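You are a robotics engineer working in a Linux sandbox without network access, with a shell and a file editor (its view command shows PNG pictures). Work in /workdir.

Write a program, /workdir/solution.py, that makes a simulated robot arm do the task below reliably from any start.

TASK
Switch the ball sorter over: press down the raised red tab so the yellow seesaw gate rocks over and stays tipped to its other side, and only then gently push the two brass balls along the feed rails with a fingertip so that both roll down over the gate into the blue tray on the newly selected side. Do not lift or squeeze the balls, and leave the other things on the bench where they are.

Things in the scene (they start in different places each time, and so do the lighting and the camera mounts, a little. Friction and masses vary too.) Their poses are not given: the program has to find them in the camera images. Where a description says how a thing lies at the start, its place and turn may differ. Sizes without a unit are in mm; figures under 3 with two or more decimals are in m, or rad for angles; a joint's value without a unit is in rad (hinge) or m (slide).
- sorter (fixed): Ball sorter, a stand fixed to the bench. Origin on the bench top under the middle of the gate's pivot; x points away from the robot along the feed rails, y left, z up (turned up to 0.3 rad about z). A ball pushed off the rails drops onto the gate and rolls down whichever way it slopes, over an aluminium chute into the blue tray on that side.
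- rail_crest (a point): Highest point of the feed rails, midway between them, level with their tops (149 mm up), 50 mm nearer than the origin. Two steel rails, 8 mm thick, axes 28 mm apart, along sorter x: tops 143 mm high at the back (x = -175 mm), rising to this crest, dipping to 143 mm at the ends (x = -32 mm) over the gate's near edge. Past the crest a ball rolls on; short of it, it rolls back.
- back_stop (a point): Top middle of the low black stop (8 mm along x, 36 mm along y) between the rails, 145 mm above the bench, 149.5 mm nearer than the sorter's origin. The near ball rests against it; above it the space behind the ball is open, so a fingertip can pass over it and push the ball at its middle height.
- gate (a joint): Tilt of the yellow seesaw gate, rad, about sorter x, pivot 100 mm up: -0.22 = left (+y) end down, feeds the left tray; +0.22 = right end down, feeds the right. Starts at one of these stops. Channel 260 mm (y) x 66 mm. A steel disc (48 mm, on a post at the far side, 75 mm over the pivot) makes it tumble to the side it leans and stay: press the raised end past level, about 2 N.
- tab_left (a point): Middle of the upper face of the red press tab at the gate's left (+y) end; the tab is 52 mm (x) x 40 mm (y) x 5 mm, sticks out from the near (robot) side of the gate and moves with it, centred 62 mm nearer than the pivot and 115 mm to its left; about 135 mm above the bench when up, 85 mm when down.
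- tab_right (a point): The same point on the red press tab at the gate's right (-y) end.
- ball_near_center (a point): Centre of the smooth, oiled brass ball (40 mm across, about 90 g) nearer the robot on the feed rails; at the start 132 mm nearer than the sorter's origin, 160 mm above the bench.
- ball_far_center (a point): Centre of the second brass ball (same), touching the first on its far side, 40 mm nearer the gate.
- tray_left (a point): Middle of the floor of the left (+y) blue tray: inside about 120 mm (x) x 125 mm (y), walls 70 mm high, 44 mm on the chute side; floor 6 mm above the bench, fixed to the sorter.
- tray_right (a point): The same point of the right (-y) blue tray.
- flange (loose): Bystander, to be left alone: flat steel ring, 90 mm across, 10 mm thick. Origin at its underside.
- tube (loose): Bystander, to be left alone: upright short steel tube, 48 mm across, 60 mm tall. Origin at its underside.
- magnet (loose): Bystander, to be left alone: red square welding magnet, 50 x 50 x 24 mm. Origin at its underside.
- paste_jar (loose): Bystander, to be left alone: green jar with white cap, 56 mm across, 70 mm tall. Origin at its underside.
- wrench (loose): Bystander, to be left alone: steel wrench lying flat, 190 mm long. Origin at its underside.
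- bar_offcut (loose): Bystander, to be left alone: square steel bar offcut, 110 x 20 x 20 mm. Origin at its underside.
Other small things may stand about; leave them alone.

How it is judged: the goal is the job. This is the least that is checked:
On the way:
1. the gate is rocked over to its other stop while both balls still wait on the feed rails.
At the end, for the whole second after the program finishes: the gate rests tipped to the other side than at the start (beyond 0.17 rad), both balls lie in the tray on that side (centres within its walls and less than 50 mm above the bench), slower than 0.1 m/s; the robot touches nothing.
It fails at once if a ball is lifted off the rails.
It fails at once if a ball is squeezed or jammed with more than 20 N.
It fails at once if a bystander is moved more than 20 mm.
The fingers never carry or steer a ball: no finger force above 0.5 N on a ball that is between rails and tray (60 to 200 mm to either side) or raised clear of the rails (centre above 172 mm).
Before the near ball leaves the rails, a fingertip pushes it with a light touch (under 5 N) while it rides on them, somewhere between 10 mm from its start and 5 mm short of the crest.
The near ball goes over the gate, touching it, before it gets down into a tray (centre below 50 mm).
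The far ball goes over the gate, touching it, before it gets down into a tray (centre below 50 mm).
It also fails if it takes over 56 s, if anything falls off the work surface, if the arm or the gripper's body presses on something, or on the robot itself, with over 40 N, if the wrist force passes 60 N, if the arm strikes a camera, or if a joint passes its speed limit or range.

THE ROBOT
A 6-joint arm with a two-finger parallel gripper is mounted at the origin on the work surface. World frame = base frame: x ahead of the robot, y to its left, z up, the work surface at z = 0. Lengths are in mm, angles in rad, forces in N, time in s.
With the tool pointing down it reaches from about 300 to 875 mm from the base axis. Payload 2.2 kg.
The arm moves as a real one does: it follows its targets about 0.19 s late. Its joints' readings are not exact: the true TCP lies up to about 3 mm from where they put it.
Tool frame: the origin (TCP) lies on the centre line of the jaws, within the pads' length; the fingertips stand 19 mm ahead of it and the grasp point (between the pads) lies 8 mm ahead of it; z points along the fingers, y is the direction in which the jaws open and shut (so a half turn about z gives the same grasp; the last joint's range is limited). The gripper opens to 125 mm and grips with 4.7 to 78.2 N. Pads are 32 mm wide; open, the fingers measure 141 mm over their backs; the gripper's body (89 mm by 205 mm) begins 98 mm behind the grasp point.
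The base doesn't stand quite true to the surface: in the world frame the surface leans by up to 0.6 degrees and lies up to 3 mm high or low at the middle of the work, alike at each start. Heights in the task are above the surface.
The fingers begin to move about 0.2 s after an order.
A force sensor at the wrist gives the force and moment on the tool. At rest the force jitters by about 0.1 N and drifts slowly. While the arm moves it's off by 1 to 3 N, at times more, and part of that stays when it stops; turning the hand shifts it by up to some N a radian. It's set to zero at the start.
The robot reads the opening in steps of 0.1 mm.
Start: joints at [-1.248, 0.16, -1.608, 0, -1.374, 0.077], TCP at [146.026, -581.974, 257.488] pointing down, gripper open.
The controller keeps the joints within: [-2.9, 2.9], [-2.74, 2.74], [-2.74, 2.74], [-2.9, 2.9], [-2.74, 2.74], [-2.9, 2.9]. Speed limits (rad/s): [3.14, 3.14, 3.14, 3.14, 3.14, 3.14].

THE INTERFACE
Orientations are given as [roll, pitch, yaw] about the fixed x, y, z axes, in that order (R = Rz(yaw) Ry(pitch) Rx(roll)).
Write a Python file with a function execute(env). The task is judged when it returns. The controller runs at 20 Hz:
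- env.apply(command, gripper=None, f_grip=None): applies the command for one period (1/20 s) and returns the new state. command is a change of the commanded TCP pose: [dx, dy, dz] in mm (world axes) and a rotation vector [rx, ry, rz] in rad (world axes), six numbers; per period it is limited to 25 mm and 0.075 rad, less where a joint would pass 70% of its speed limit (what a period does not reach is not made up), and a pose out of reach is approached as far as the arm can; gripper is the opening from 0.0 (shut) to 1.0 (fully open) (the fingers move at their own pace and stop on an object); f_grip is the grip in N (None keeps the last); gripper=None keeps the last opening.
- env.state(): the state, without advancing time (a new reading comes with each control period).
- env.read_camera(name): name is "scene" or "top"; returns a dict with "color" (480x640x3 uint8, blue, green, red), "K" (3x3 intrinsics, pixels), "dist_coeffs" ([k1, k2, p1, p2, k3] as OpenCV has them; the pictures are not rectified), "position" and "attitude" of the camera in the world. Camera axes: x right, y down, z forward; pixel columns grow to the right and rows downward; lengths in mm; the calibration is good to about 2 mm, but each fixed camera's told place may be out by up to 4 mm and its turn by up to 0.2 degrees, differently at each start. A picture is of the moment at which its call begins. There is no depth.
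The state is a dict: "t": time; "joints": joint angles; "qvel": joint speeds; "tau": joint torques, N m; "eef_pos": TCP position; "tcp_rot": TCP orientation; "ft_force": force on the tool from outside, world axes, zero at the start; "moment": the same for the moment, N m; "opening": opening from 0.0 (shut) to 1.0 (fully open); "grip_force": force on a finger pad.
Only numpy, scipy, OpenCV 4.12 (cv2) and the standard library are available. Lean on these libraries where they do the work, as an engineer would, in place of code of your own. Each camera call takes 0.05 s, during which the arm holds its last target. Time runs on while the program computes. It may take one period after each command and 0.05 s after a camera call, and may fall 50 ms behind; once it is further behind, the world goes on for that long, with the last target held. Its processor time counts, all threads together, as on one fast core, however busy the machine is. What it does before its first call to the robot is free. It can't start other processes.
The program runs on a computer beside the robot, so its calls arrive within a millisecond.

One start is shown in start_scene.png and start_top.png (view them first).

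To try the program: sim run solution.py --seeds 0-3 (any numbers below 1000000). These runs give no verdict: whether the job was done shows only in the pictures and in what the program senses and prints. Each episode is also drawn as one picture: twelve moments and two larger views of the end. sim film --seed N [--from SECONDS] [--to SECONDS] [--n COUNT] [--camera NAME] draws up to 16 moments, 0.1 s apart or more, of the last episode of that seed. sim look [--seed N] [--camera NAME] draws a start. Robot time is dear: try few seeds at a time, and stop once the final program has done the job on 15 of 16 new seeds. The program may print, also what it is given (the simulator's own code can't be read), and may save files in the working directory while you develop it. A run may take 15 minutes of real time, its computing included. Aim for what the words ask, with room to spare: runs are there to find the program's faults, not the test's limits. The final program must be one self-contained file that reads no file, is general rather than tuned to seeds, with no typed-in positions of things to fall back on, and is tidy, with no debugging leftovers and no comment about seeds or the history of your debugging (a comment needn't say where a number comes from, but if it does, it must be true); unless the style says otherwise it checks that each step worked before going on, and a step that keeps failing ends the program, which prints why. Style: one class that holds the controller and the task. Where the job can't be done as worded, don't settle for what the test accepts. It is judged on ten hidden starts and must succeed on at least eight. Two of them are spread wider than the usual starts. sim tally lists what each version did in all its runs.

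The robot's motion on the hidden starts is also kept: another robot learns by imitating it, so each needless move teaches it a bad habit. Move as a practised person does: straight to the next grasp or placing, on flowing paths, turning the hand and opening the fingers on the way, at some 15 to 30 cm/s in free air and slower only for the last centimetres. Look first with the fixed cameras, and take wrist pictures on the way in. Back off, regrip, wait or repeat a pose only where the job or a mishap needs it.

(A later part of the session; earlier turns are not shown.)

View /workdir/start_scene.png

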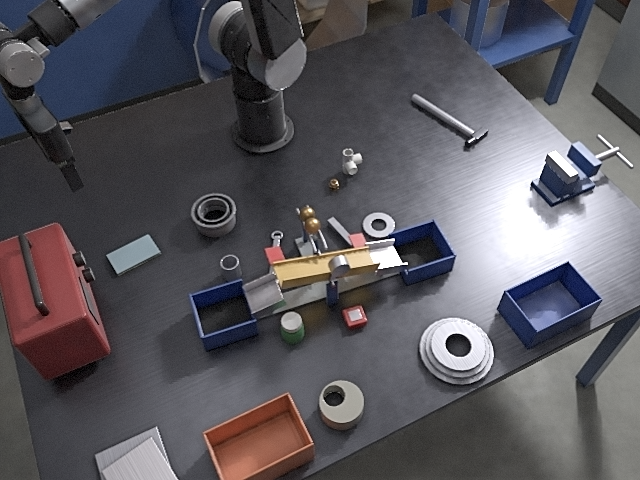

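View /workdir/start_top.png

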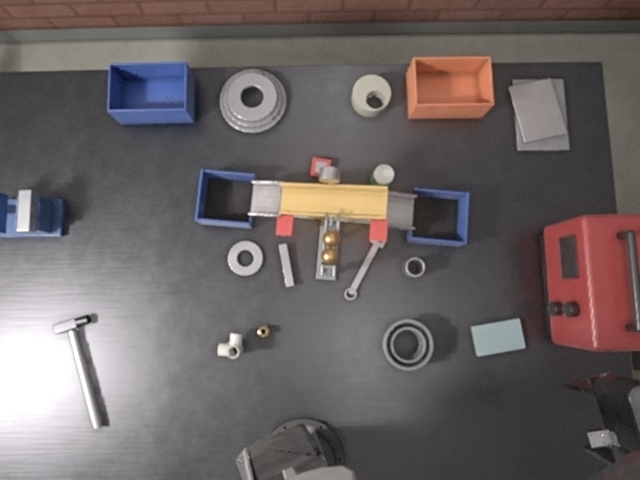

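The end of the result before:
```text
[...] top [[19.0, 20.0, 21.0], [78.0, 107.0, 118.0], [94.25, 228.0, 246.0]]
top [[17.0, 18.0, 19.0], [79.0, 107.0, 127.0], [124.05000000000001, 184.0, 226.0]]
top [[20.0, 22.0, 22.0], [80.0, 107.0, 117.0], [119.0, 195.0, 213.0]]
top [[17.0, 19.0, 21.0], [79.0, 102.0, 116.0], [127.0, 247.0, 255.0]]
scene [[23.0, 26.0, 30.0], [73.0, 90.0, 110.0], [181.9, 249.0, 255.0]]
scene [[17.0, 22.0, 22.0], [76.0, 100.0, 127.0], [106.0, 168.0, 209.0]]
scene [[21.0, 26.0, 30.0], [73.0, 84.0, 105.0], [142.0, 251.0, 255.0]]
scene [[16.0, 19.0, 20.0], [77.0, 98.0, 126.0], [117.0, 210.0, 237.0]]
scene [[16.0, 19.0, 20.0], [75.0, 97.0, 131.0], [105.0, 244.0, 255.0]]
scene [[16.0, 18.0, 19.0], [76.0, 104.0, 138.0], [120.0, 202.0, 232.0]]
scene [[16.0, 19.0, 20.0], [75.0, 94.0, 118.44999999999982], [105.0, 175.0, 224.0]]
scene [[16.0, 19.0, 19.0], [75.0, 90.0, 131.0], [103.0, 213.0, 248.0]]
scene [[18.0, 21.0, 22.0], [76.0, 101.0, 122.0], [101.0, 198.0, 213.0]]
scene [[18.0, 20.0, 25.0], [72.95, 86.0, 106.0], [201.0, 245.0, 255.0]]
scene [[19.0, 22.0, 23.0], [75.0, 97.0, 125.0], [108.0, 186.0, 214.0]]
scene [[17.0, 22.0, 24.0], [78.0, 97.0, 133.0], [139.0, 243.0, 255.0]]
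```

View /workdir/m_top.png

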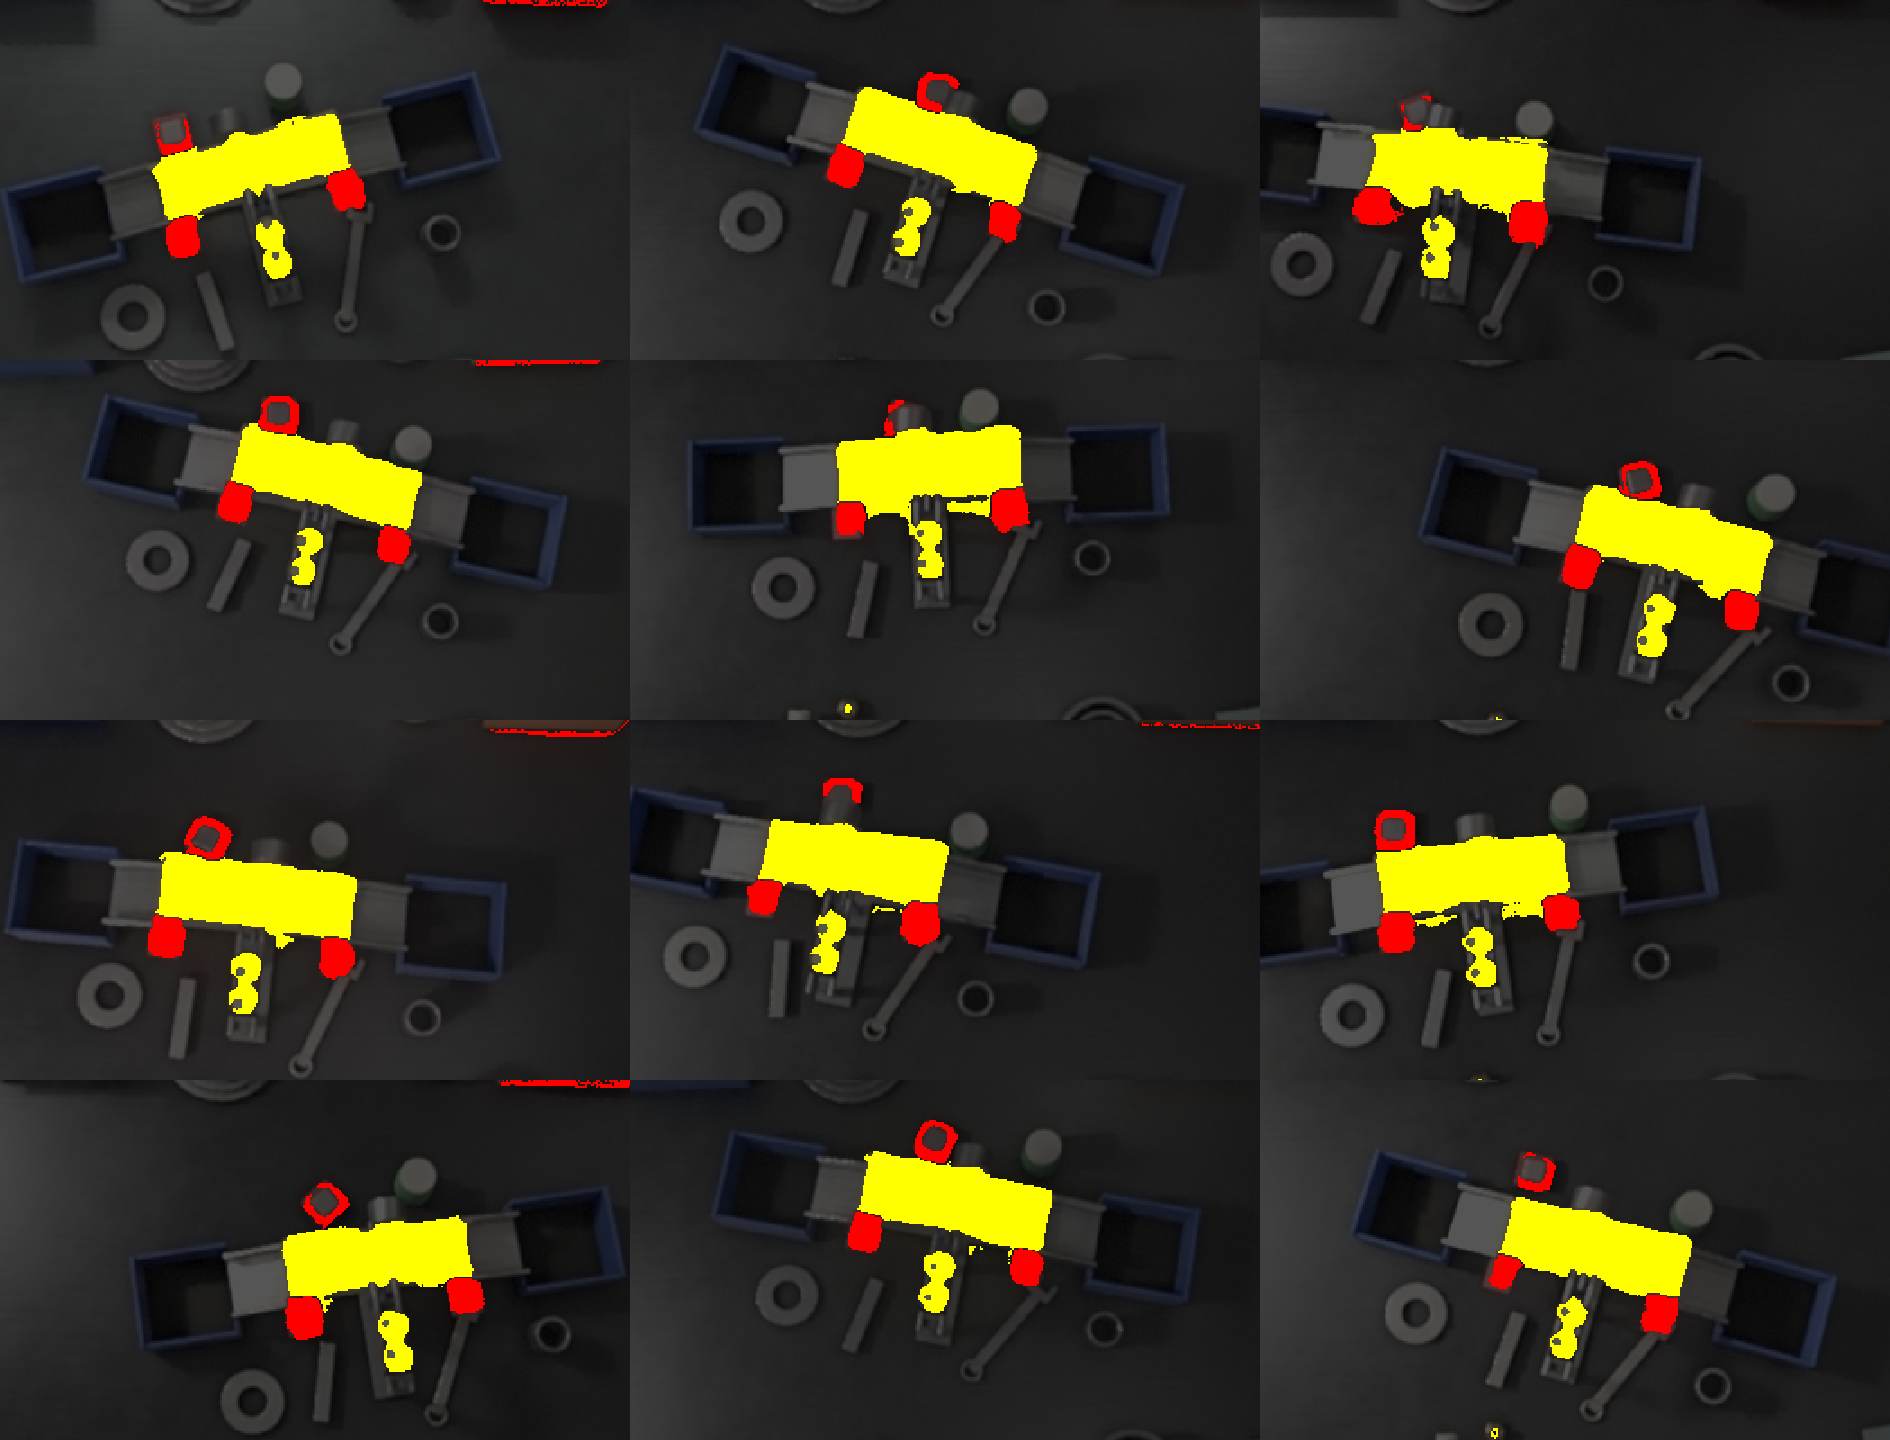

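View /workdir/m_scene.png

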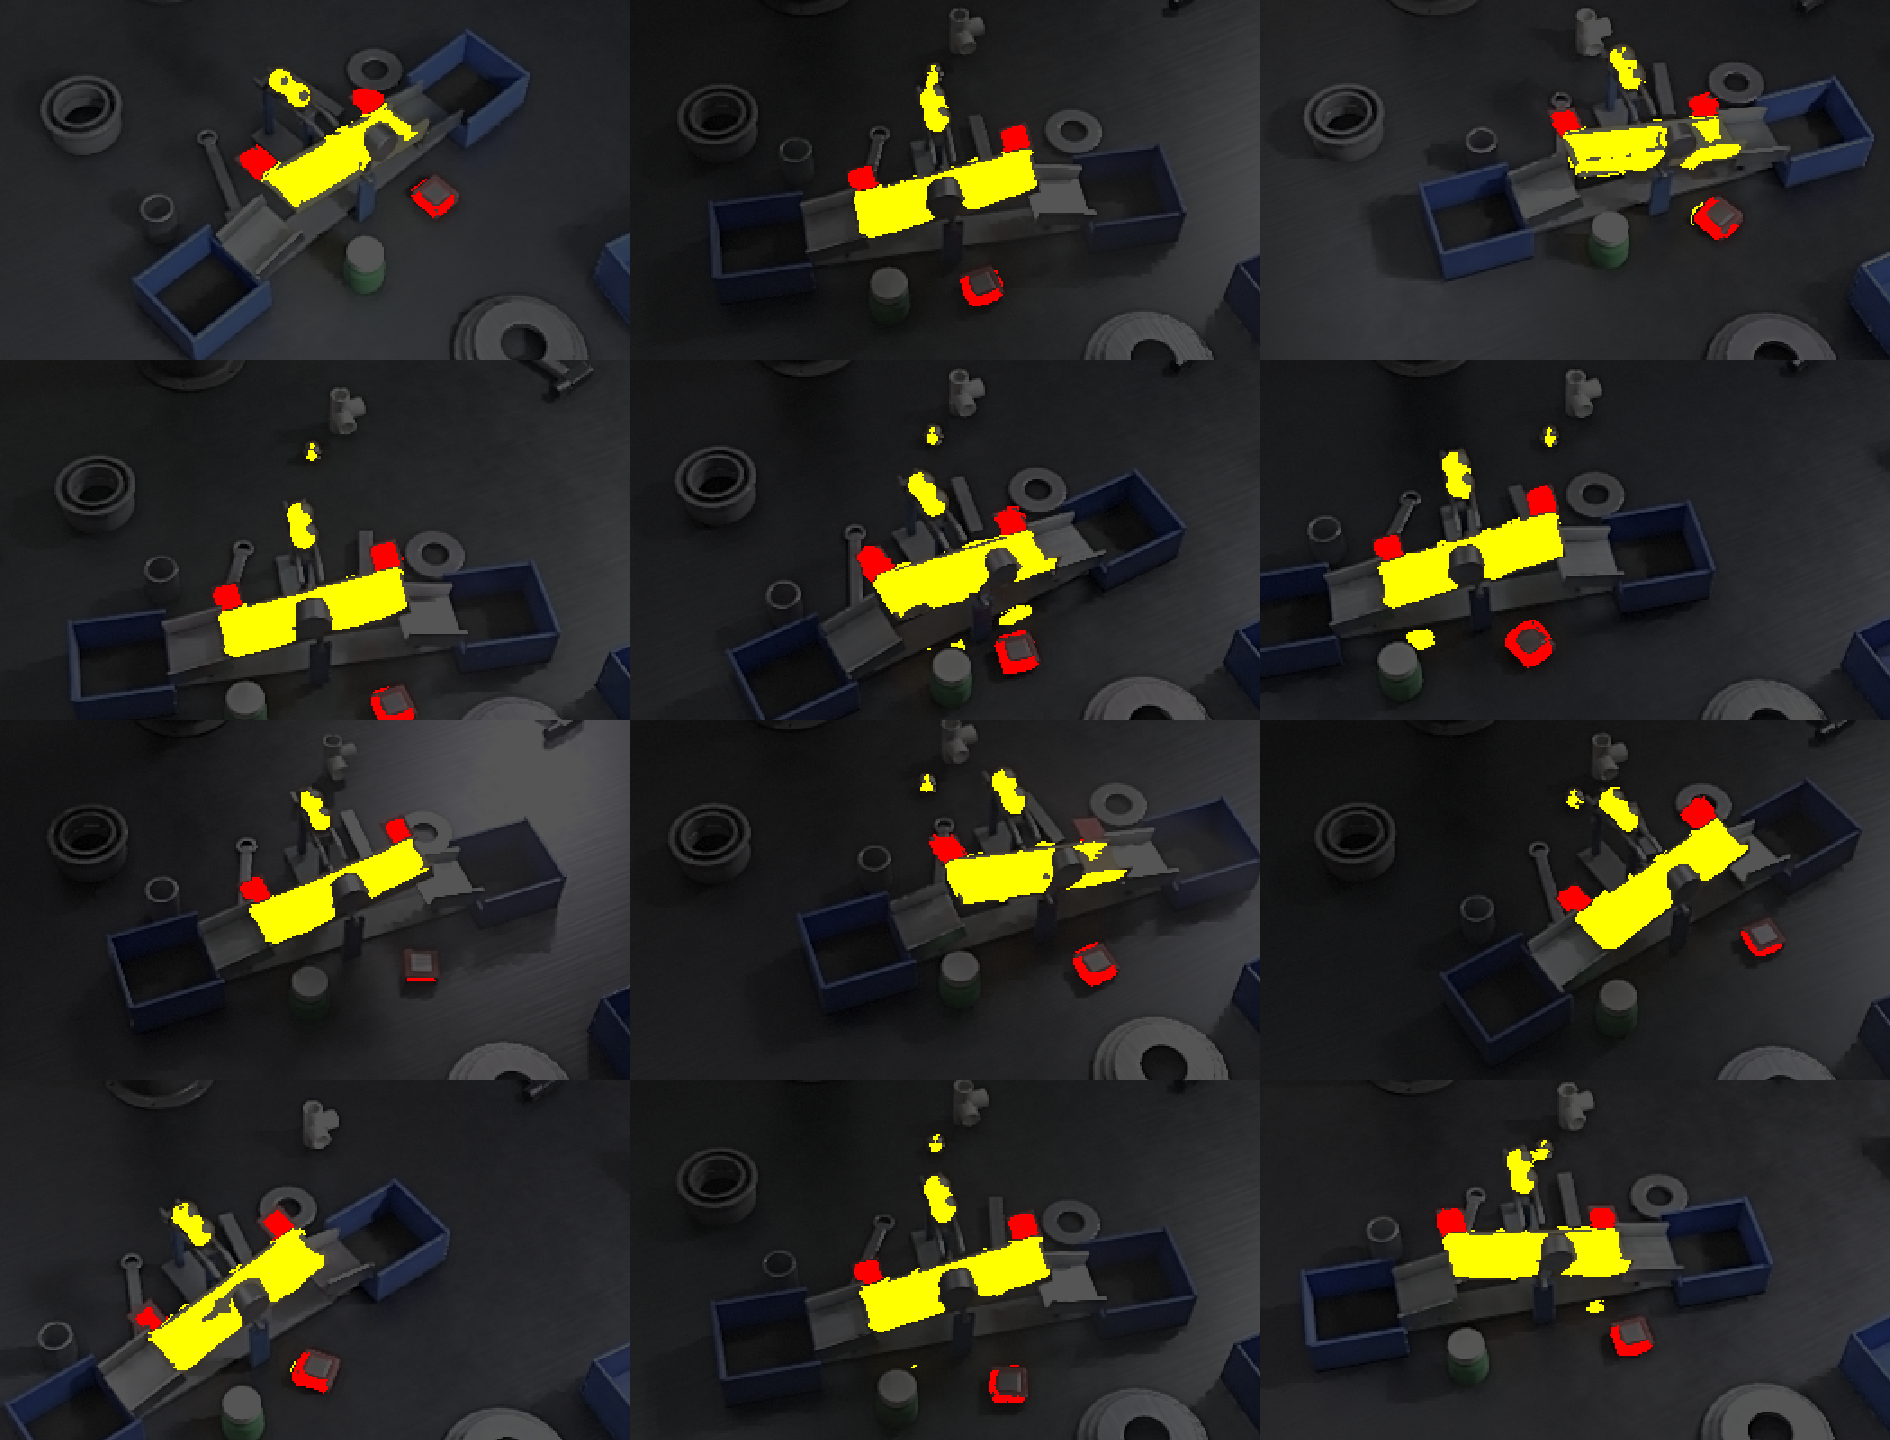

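```bash
cd /workdir; cat > per.py <<'E'
import pickle,glob,cv2,numpy as np,time
from scipy.spatial.transform import Rotation as Rot
from scipy.optimize import minimize
from scipy.ndimage import map_coordinates
D=[pickle.load(open(f,'rb')) for f in sorted(glob.glob('data/*.pkl'))]
def maps(c):
    b,g,r=cv2.split(cv2.GaussianBlur(c['color'],(0,0),0.8).astype(np.float32))
    yellow=np.minimum(r,g)-b
    red=(r-g)-np.maximum(g-b,0)*1.5
    return dict(gate=np.clip((yellow-20)/25,0,1),ball=np.clip((yellow-8)/20,0,1),tab=np.clip((red-20)/35,0,1))
def proj(c,P):
    R=Rot.from_euler('xyz',c['attitude']).as_matrix()
    return cv2.projectPoints((P-c['position'])@R,np.zeros(3),np.zeros(3),c['K'],c['dist_coeffs'])[0][:,0]
def back(c,px,z):
    R=Rot.from_euler('xyz',c['attitude']).as_matrix()
    n=cv2.undistortPoints(np.asarray(px,float).reshape(-1,1,2),c['K'],c['dist_coeffs'])[:,0]
    d=np.c_[n,np.ones(len(n))]@R.T
    return c['position']+d*((z-c['position'][2])/d[:,2:])
def grid(x,y,z): return np.stack(np.meshgrid(x,y,z),-1).reshape(-1,3).astype(float)
L=np.linspace
def sphere(n=60):
    i=np.arange(n)+.5; z=1-2*i/n; a=i*np.pi*(3-5**.5); r=np.sqrt(1-z*z)
    return np.c_[r*np.cos(a),r*np.sin(a),z]
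def model(s):
    R=Rot.from_euler('x',-0.22*s*-1)
    g=lambda P:R.apply(P)+[0,0,100]
    return dict(gate=g(np.vstack([grid(L(-33,33,5),L(-128,128,16),[3]),grid([-34,34],L(-128,128,16),[20])])),
      tab=g(np.vstack([grid(L(-86,-40,6),k*115+L(-18,18,5),[10]) for k in(1,-1)])),
      ball=np.vstack([19*sphere()+c for c in([-132,0,160.5],[-92,0,162.5])]))
def W(p,P): 
    return Rot.from_euler('z',p[2]/100).apply(P)+[p[0],p[1],p[3] if len(p)>3 else 0]
def score(p,M,views,det=False):
    o=[]
    for c,m in views:
        for k,P in M.items():
            o.append(map_coordinates(m[k],proj(c,W(p,P)).T[::-1],order=1).mean())
    return np.array(o) if det else -np.mean(o)
def fit(p,M,views):
    p=np.array(p,float)
    r=minimize(score,p,(M,views),'Nelder-Mead',options=dict(initial_simplex=p+np.vstack([np.zeros(len(p)),5*np.eye(len(p))]),xatol=.1,fatol=1e-3))
    return r.x,-r.fun
if __name__=='__main__':
  np.set_printoptions(precision=2,suppress=True,linewidth=200)
  ims=[];mm=[]
  for d in D:
    V=[(d[n],maps(d[n])) for n in('top','scene')]
    cs,_=cv2.findContours((V[0][1]['gate']>.5).astype('u1'),cv2.RETR_EXTERNAL,cv2.CHAIN_APPROX_NONE)
    best=None
    for c in cs:
        if len(c)<60: continue
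        (x,y),(w,h),a=cv2.minAreaRect(back(d['top'],c,110)[:,:2].astype('f4'))
        e=abs(max(w,h)-255)+abs(min(w,h)-72)
        if best is None or e<best[0]: best=(e,x,y,np.radians((a+45)%90-45)*100,w,h)
    t=time.time()
    r=[fit(best[1:4],model(s),V) for s in(1,-1)]
    t=time.time()-t
    j=int(r[1][1]>r[0][1]); s=(1,-1)[j]; p=r[j][0]; M=model(s)
    print(np.array(best),s,p,np.array([r[j][1],r[1-j][1]]),'%.2f'%t)
    print('    ',score(p,M,V,1),score(p,model(-s),V,1),'top',fit(p,M,V[:1])[0]-p,'sc',fit(p,M,V[1:])[0]-p,'z',fit([*p,0],M,V)[0]-[*p,0])
    row=[];row2=[]
    for c,m in V:
        u0=proj(c,W(p,np.array([[-50,0,110.]])))[0].astype(int)-[80,60]
        im=cv2.resize(c['color'][u0[1]:u0[1]+120,u0[0]:u0[0]+160],None,fx=3,fy=3,interpolation=cv2.INTER_CUBIC)
        for k,P in M.items():
            for u in proj(c,W(p,P)): cv2.circle(im,tuple(np.round((u-u0+.5)*3-.5).astype(int).tolist()),1,(255,0,0),-1)
        row.append(im)
        row2.append(cv2.resize((np.dstack([m['ball'],m['gate'],m['tab']])*255).astype('u1')[u0[1]:u0[1]+120,u0[0]:u0[0]+160],None,fx=3,fy=3))
    ims.append(np.hstack(row));mm.append(np.hstack(row2))
  cv2.imwrite('z.png',np.vstack([np.hstack(ims[i:i+2]) for i in range(0,12,2)]))
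  cv2.imwrite('z2.png',np.vstack([np.hstack(mm[i:i+2]) for i in range(0,12,2)]))
  print(back(D[0]['top'],[[540,235],[540,355]],200), back(D[0]['top'],[[622,255],[625,345]],260))
E
python3 per.py
```

View /workdir/z.png

View /workdir/z2.png

```text
[ 18.65 595.4   37.    30.54  86.88 258.76] -1 [591.63  34.97  29.67] [0.81 0.67] 0.22
     [0.95 0.87 0.73 0.75 0.78 0.78] [0.92 0.88 0.73 0.51 0.14 0.78] top [-2.43  0.5  -2.18] sc [ 5.1  -3.43 -1.64] z [ -1.64   0.5   -2.63 -10.75]
[ 25.57 619.84 -30.57 -33.45 260.05  92.52] 1 [609.72 -28.04 -30.11] [0.77 0.64] 0.18
     [0.88 0.88 0.87 0.49 0.7  0.79] [0.85 0.77 0.87 0.44 0.11 0.79] top [ 0.62 -0.25  0.37] sc [-8.62  3.41 -0.44] z [-1.01 -0.19  0.34  9.15]
[ 26.56 588.83 111.8  -12.11 246.09  89.64] -1 [582.24 113.46 -13.18] [0.85 0.64] 0.23
     [0.9  0.94 0.8  0.75 0.8  0.9 ] [0.78 0.73 0.8  0.46 0.13 0.9 ] top [ 0.27  1.75 -0.04] sc [-0.12 -0.62  0.66] z [-0.21  0.54  0.21 -1.09]
[ 20.   679.6  -66.5  -30.09 255.32  91.68] 1 [669.3  -65.16 -26.12] [0.76 0.63] 0.23
     [0.85 0.92 0.76 0.5  0.75 0.77] [0.81 0.79 0.76 0.46 0.18 0.77] top [1.49 0.49 0.26] sc [-8.9   1.02 -1.4 ] z [0.25 0.27 0.48 3.6 ]
[ 25.36 657.37 -17.98  10.18  95.22 252.86] -1 [646.73 -15.03   5.47] [0.79 0.63] 0.23
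     [0.88 0.93 0.8  0.52 0.85 0.76] [0.8  0.79 0.8  0.4  0.19 0.76] top [ 0.71 -0.37 -0.02] sc [-2.37  0.64  0.68] z [ 0.11 -0.29  0.06  1.02]
[  18.76  565.43 -141.52  -27.22  251.54   87.29] 1 [ 555.57 -139.32  -25.41] [0.77 0.63] 0.22
     [0.8  0.89 0.88 0.56 0.7  0.78] [0.75 0.77 0.88 0.45 0.15 0.78] top [ 1.99 -0.04  0.89] sc [-11.18   3.34  -0.25] z [0.66 0.23 0.46 7.86]
[ 21.28 590.61  31.46  -9.93 259.88  88.4 ] 1 [582.46  30.61  -7.99] [0.7  0.59] 0.22
     [0.91 0.95 0.81 0.35 0.68 0.47] [0.87 0.84 0.81 0.39 0.12 0.47] top [0.06 0.69 0.18] sc [-8.66 -2.82 -0.41] z [ 0.19  0.28  0.25 -3.44]
[ 30.51 626.19 105.85 -12.67 245.56  93.07] -1 [617.9  110.75 -16.39] [0.76 0.59] 0.23
     [0.91 0.95 0.83 0.39 0.79 0.69] [0.77 0.72 0.83 0.32 0.13 0.69] top [ 0.16 -0.7   0.48] sc [-6.52  4.13  0.72] z [-0.92 -0.66  0.47  6.12]
[ 25.75 606.93 107.59  14.26  93.7  259.05] 1 [598.45 104.78  16.55] [0.75 0.64] 0.21
     [0.93 0.91 0.78 0.59 0.66 0.65] [0.87 0.8  0.78 0.53 0.15 0.65] top [-0.88  0.92  0.12] sc [ 3.63 -3.88 -0.69] z [-0.43  1.03  0.07 -7.68]
[  14.95  591.2  -106.36   14.16   80.07  248.12] 1 [ 585.12 -108.47   16.16] [0.79 0.64] 0.28
     [0.75 0.85 0.8  0.76 0.77 0.79] [0.69 0.71 0.8  0.6  0.17 0.79] top [2.88 0.84 1.36] sc [-2.47  0.57  0.62] z [ 1.59 -0.04  0.76  4.66]
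[ 24.21 657.79 -27.7  -25.31 258.04  93.18] 1 [648.98 -25.17 -21.25] [0.73 0.62] 0.20
     [0.9  0.74 0.8  0.56 0.64 0.75] [0.84 0.68 0.8  0.47 0.13 0.75] top [-0.13 -1.36  0.75] sc [-2.62  2.78 -0.68] z [-0.41  0.14  0.22  2.68]
[ 19.67 568.54 -47.81 -25.57 252.2   88.86] -1 [561.69 -45.18 -28.22] [0.81 0.67] 0.20
     [0.92 0.91 0.79 0.65 0.74 0.86] [0.84 0.82 0.79 0.47 0.17 0.86] top [ 0.38  2.01 -0.08] sc [-0.79 -1.58  2.07] z [ 0.37 -0.32 -0.04 -3.65]
[[ 556.4  -549.48  200.  ]
 [ 294.31 -535.35  200.  ]] [[ 507.23 -693.36  260.  ]
 [ 320.91 -685.1   260.  ]]
```

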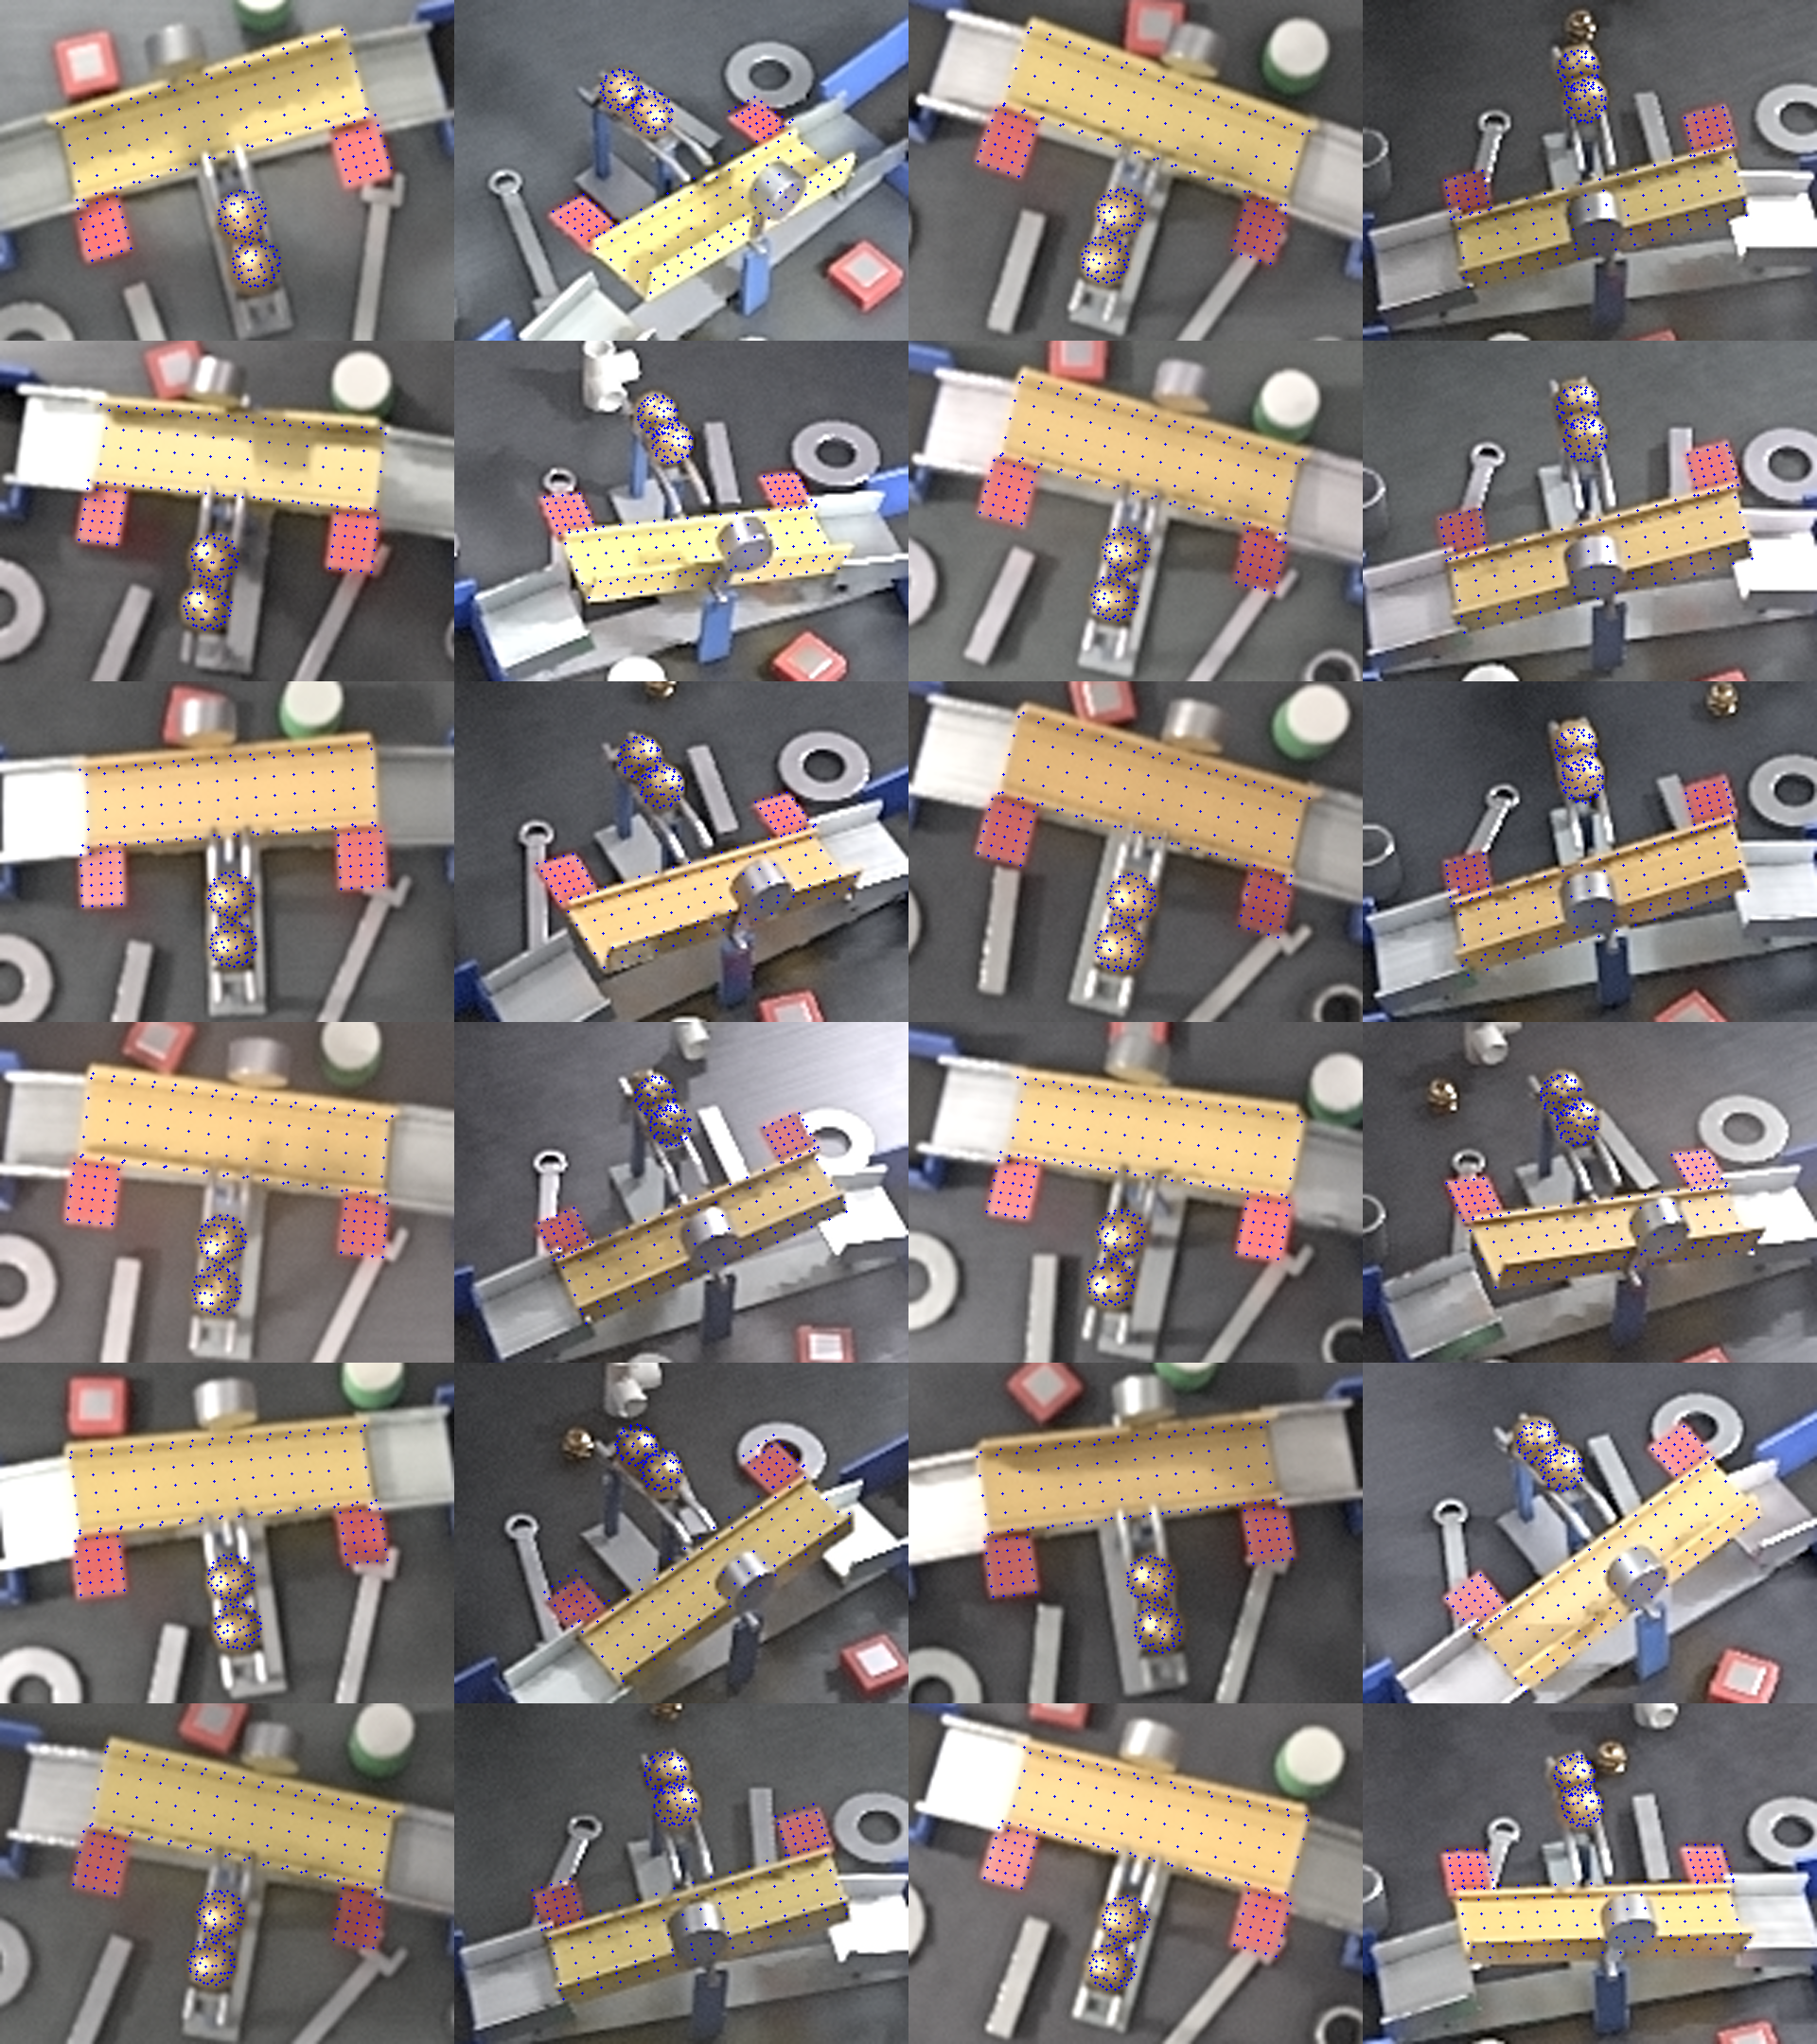

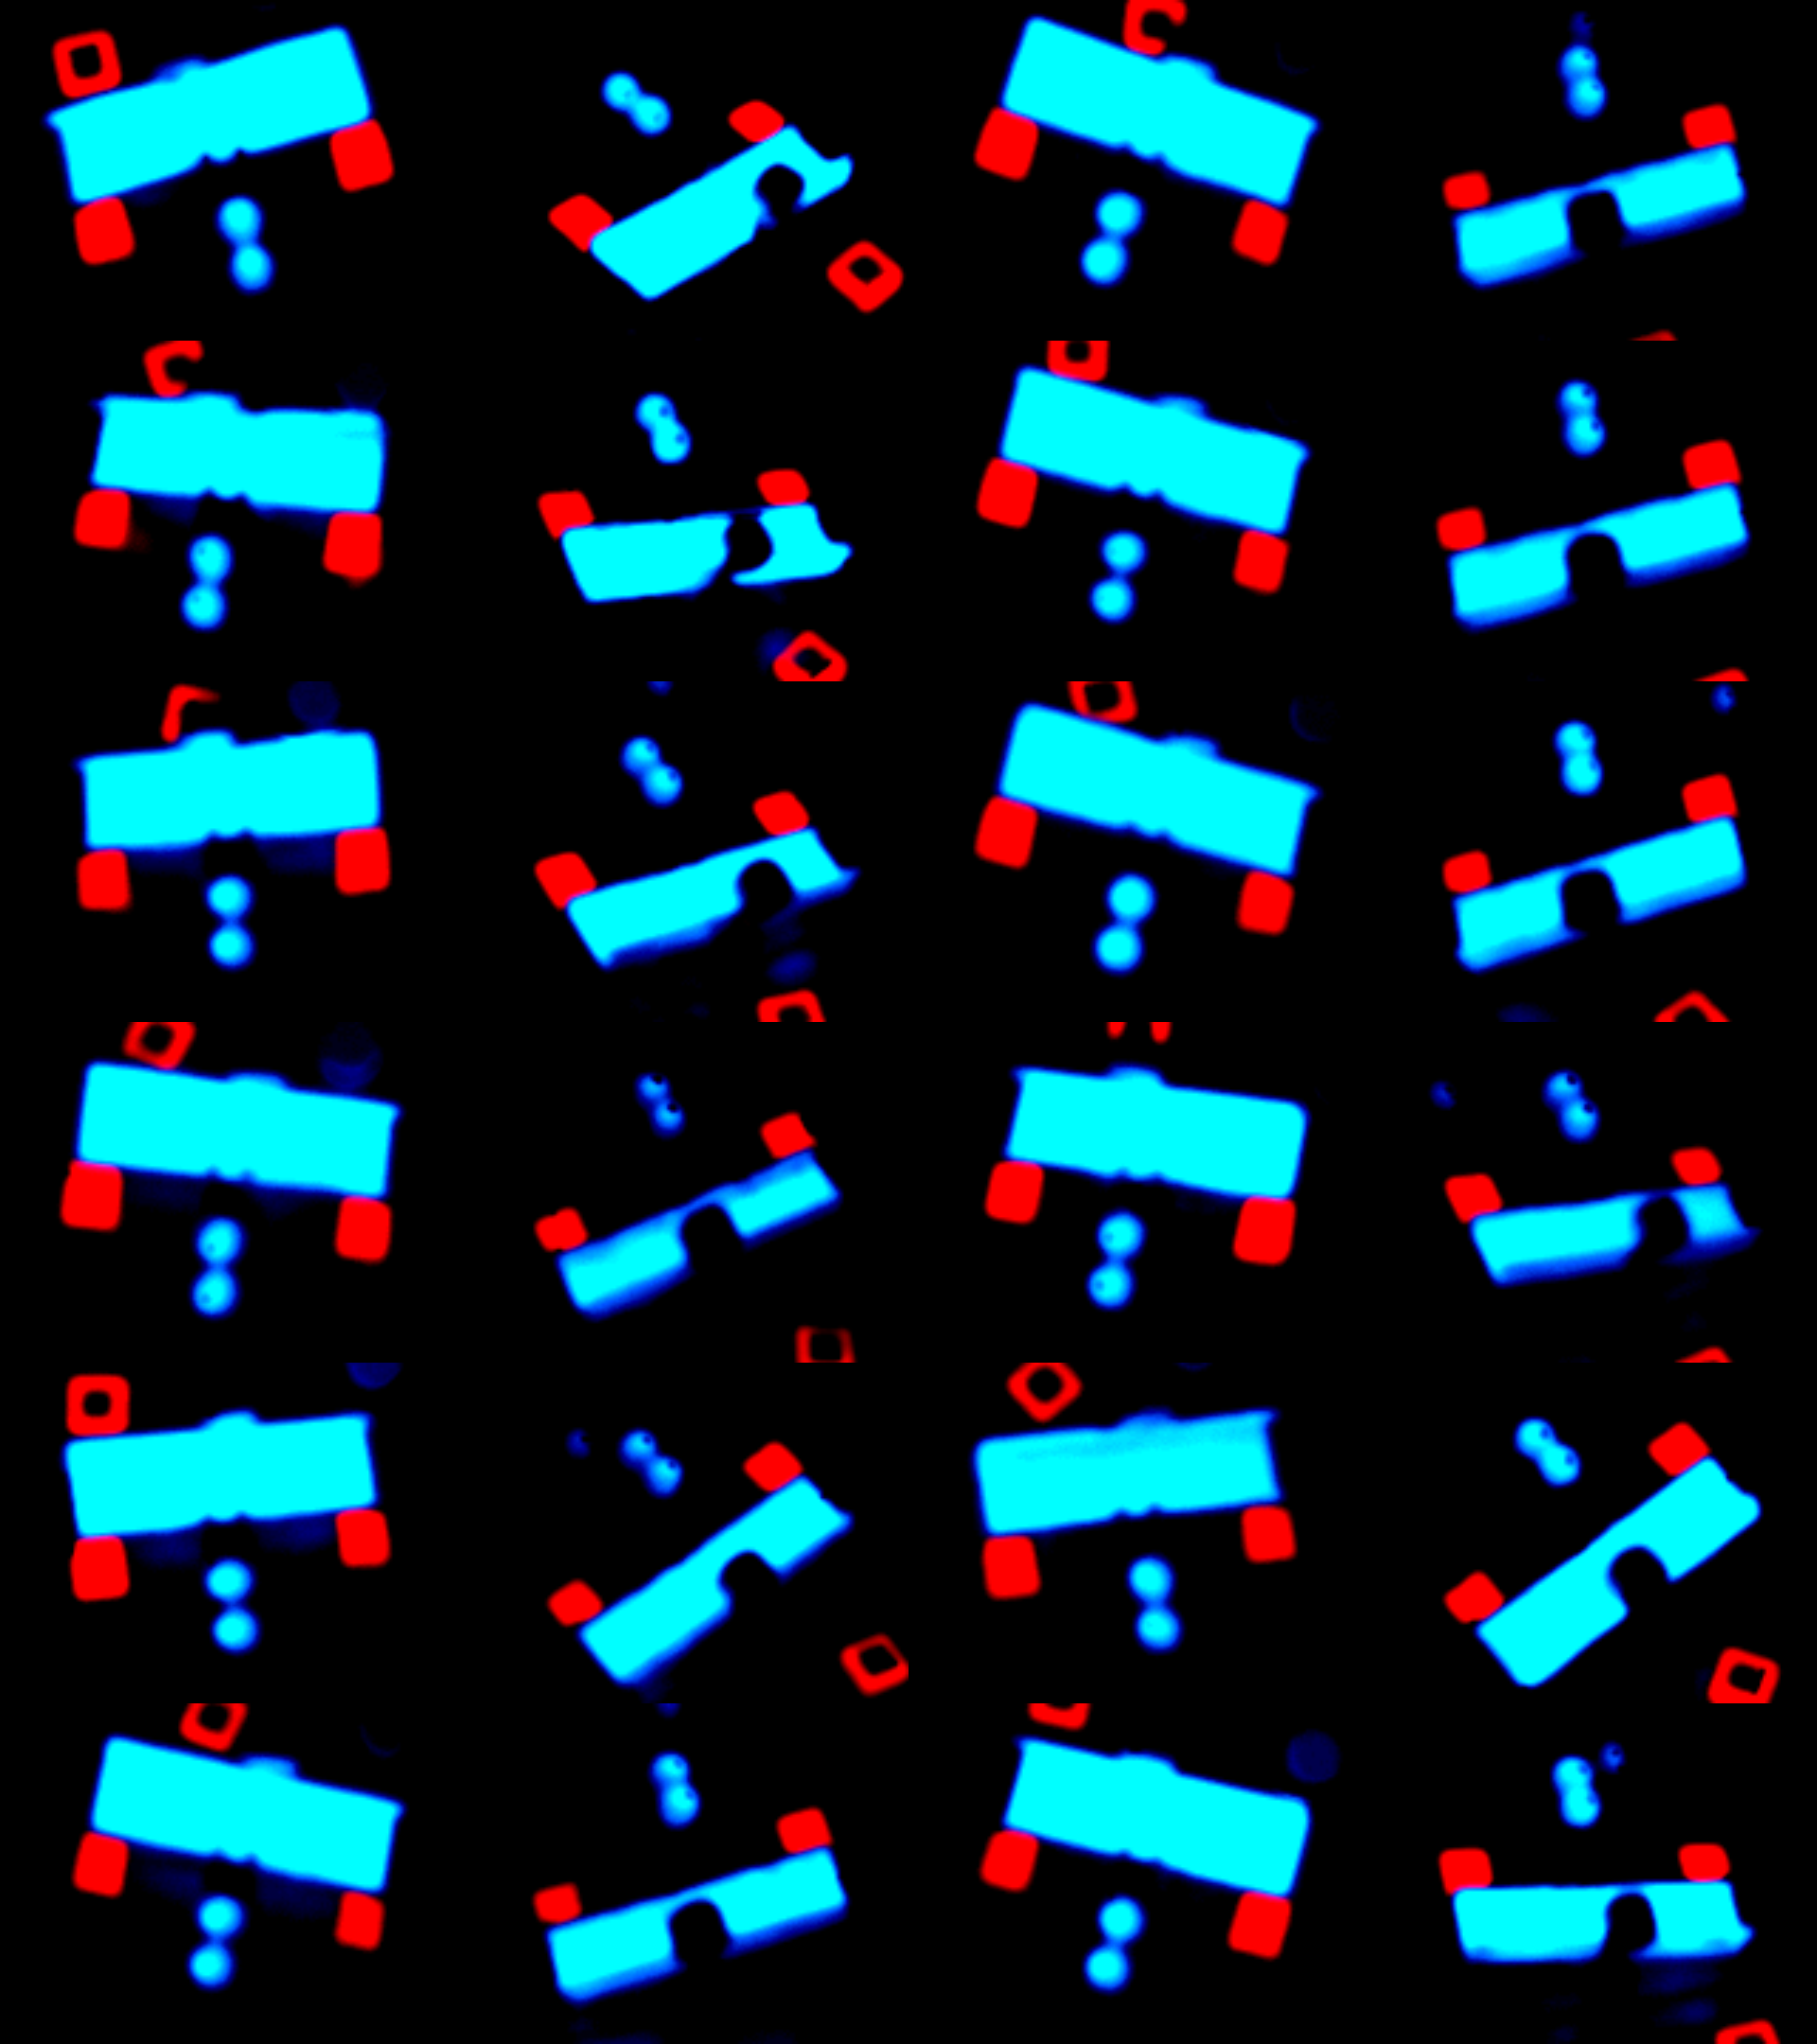

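```bash
cd /workdir; cat > solution.py <<'E'
"""Switch the ball sorter over, then push both balls off the feed rails.

Lengths are in mm, angles in rad, forces in N and times in s. The hand points
down and is shut throughout, with the flat back of one finger facing along the
rails. A side is +1 for the sorter's left (+y) and -1 for its right.
"""
import cv2
import numpy as np
from scipy.interpolate import BSpline
from scipy.ndimage import map_coordinates
from scipy.optimize import minimize
from scipy.spatial.transform import Rotation, Slerp

# The sorter, in its own frame.
PIVOT = np.array([0.0, 0.0, 100.0])
GATE_STOP = 0.22
GATE_SIZE = (260.0, 80.0)
TAB_X, TAB_Y, TAB_RISE = -62.0, 115.0, 10.0
TAB_UP_Z = 135.0
BALL_RADIUS = 20.0
BALL_STARTS = np.array([[-132.0, 0.0, 160.5], [-92.0, 0.0, 162.5]])
CREST_X = -50.0

# The robot.
PERIOD = 0.05
LAG = 0.19
TIP_AHEAD = 19.0
FINGER_THICKNESS = 8.0

# The motion; heights are those of the fingertips.
FREE_SPEED, PRESS_SPEED, PUSH_SPEED = 280.0, 50.0, 45.0
ACCELERATION = 600.0
TRAVEL_Z = 230.0
PRESSED_Z = 97.0
PUSH_Z = 158.0


class Failure(Exception):
    """A step did not work and the task cannot go on."""


def grid(xs, ys, zs):
    return np.stack(np.meshgrid(xs, ys, zs), axis=-1).reshape(-1, 3).astype(float)


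def tab_points(raised):
    """Points on the upper faces of both tabs, with the given side raised."""
    across = np.linspace(-18, 18, 5)
    points = grid(TAB_X + np.linspace(-24, 22, 6), np.r_[across + TAB_Y, across - TAB_Y], [TAB_RISE])
    return Rotation.from_euler("x", raised * GATE_STOP).apply(points) + PIVOT


def ball_points(centres, count=60):
    """Points spread evenly just under the surface of balls at the given centres."""
    index = np.arange(count) + 0.5
    height = 1 - 2 * index / count
    turn = index * np.pi * (3 - np.sqrt(5))
    ring = np.sqrt(1 - height ** 2)
    sphere = np.c_[ring * np.cos(turn), ring * np.sin(turn), height]
    return np.vstack([centre + 0.95 * BALL_RADIUS * sphere for centre in centres])


def to_world(pose, points):
    """Sorter-frame points in the world, for a sorter pose (x, y, yaw)."""
    return Rotation.from_euler("z", pose[2]).apply(points) + [pose[0], pose[1], 0.0]


def project(view, points):
    local = (points - view["position"]) @ view["rotation"]
    return cv2.projectPoints(local, np.zeros(3), np.zeros(3), view["K"], view["dist_coeffs"])[0][:, 0]


def back_project(view, pixels, height):
    """World points at which the rays through the pixels reach the given height."""
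    pixels = np.asarray(pixels, float).reshape(-1, 1, 2)
    rays = cv2.undistortPoints(pixels, view["K"], view["dist_coeffs"])[:, 0]
    rays = np.c_[rays, np.ones(len(rays))] @ view["rotation"].T
    return view["position"] + rays * (height - view["position"][2]) / rays[:, 2:]


def sample(view, colour, points):
    """How strongly (0 to 1) each world point shows the colour."""
    return map_coordinates(view[colour], project(view, points).T[::-1], order=1)


class SorterTask:
    """Finds the sorter, rocks its gate over and feeds both balls through."""

    def __init__(self, env):
        self.env = env
        self.state = env.state()
        self.tip_target = self.tip()
        self.hand_target = Rotation.from_euler("xyz", self.state["tcp_rot"])
        self.pose = None
        self.side = None

    def look(self, name):
        view = dict(self.env.read_camera(name))
        blue, green, red = cv2.split(cv2.GaussianBlur(view["color"], (0, 0), 0.8).astype(np.float32))
        yellowness = np.minimum(red, green) - blue
        redness = red - green - 1.5 * np.maximum(green - blue, 0)
        view["yellow"] = yellowness > 32
        view["brass"] = np.clip((yellowness - 8) / 20, 0, 1)
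        view["red"] = np.clip((redness - 20) / 35, 0, 1)
        view["rotation"] = Rotation.from_euler("xyz", view["attitude"]).as_matrix()
        return view

    def find_gate(self, top):
        contours, _ = cv2.findContours(top["yellow"].astype(np.uint8), cv2.RETR_EXTERNAL, cv2.CHAIN_APPROX_NONE)
        boxes = [cv2.minAreaRect(back_project(top, c, PIVOT[2])[:, :2].astype(np.float32)) for c in contours if len(c) > 50]
        centre, _, degrees = min(boxes, key=lambda box: np.abs(np.sort(box[1])[::-1] - GATE_SIZE).sum())
        return np.array([*centre, np.radians((degrees + 45) % 90 - 45)])

    def fit_sorter(self, views, guess, raised):
        parts = (("red", tab_points(raised)), ("brass", ball_points(BALL_STARTS)))
        def misfit(pose):
            return -np.mean([sample(v, c, to_world(pose, p)).mean() for v in views for c, p in parts])
        simplex = guess + np.vstack([np.zeros(3), np.diag([-8.0, 8.0, 0.05])])
        result = minimize(misfit, guess, method="Nelder-Mead", options={"initial_simplex": simplex, "xatol": 0.1, "fatol": 1e-3})
        return -result.fun, result.x

    def locate(self):
        views = [self.look("top"), self.look("scene")]
        guess = self.find_gate(views[0])
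        fits = {s: self.fit_sorter(views, guess, s) for s in (1, -1)}
        self.side = max(fits, key=lambda s: fits[s][0])
        self.pose = fits[self.side][1]
        print(fits)

    def tip(self):
        return self.state["eef_pos"] - [0.0, 0.0, TIP_AHEAD]

    def follow(self, corners, speed_limit, end_speed=0.0):
        corners = np.vstack([self.tip_target, to_world(self.pose, np.array(corners, float))])
        degree = min(2, len(corners) - 1)
        knots = np.r_[[0] * degree, np.linspace(0, 1, len(corners) - degree + 1), [1] * degree]
        path = BSpline(knots, corners, degree)(np.linspace(0, 1, 600))
        steps = np.linalg.norm(np.diff(path, axis=0), axis=1)
        arc = np.r_[0, np.cumsum(steps)]
        cap = speed_limit(arc[-1] - arc) ** 2
        cap[0] = cap[-1] = 0
        gain = 2 * ACCELERATION * arc
        cap = np.minimum(np.minimum.accumulate(cap - gain) + gain, np.minimum.accumulate((cap + gain)[::-1])[::-1] - gain)
        speed = np.sqrt(np.maximum(cap, 0))
        times = np.r_[0, np.cumsum(2 * steps / (speed[1:] + speed[:-1]))]
        hand = Rotation.from_euler("xyz", [np.pi, 0, self.pose[2] - np.pi / 2])
        turn = Slerp([0, 1], Rotation.concatenate([self.hand_target, hand]))
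        for t in np.arange(PERIOD, times[-1] + PERIOD, PERIOD):
            tip = np.array([np.interp(t, times, axis) for axis in path.T])
            hand = turn(min(1, np.interp(t, times, arc) / (0.8 * arc[-1])))
            self.state = self.env.apply(np.r_[tip - self.tip_target, (hand * self.hand_target.inv()).as_rotvec()], gripper=0.0, f_grip=10.0)
            self.tip_target, self.hand_target = tip, hand

    def hold(self, seconds):
        for _ in range(round(seconds / PERIOD)):
            self.state = self.env.apply(np.zeros(6))

    def run(self):
        self.locate()
        s = self.side
        x, y = TAB_X - 3, s * 110
        self.follow([[x, y, TRAVEL_Z], [x, y, 160], [x, y, PRESSED_Z]], lambda left: np.where(left < 50, PRESS_SPEED, FREE_SPEED))
        self.hold(0.6)
        self.look("scene"); self.look("top")
        self.follow([[x, y, 150], [x - 20, y, 180], [-195, s * 70, 180], [-195, 0, 160], [-175, 0, PUSH_Z]], lambda left: np.where(left < 10, PRESS_SPEED, 200))
        self.hold(0.6)
        self.look("scene"); self.look("top")
        self.follow([[CREST_X - 28 + 13, 0, PUSH_Z]], lambda left: np.full_like(left, PUSH_SPEED))
        self.hold(0.6)
        self.look("scene"); self.look("top")
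        self.follow([[-90, 0, 220]], lambda left: np.full_like(left, 150))
        for _ in range(8):
            self.hold(0.2)
            self.look("scene"); self.look("top")


def execute(env):
    try:
        SorterTask(env).run()
    except Failure as failure:
        print(f"Stopped: {failure}")
E
cat > wrap.txt <<'E'

import pickle, os, time
class _Env:
    def __init__(s, e): s.e=e; s.log=[]; s.pics=[]; s.task=None
    def state(s): return s.e.state()
    def apply(s, c, **k):
        st=s.e.apply(c, **k); s.log.append((np.array(c), st)); return st
    def read_camera(s, n):
        t=s.e.state()['t']; v=s.e.read_camera(n); s.pics.append((t,n,dict(v))); return v
_init=SorterTask.__init__
def _i(self, env): env.task=self; _init(self, env)
SorterTask.__init__=_i
_execute=execute
def execute(env):
    e=_Env(env); s0=env.state()
    try: _execute(e)
    finally:
        os.makedirs('logs',exist_ok=True)
        f='logs/%d.pkl'%time.time_ns(); print(f, e.task.pose, e.task.side)
        pickle.dump(dict(log=e.log,pics=e.pics,s0=s0,pose=e.task.pose,side=e.task.side),open(f,'wb'))
E
cat solution.py wrap.txt > dev.py; sim run dev.py --seeds 0; ls pics
```

```text
seed 0: ran (15.67 s, 0.17 s of it while the program computed)
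  peaks (forces smoothed over 0.04 s; joint_speed as a share of its limit): {'wrist_N': 2.94, 'joint_speed': 0.27}
  printed:
    {1: (np.float64(0.8153464198112488), array([ 6.08214478e+02, -2.79227404e+01, -3.05068816e-01])), -1: (np.float64(0.6434453725814819), array([ 6.07929920e+02, -2.57524648e+01, -2.87624586e-01]))}
    logs/1799215216697227895.pkl [ 6.08214478e+02 -2.79227404e+01 -3.05068816e-01] 1
seed 0 drawn, picture: /workdir/pics/film_13_0.png
1 run
film_13_0.png
look_1.png
```

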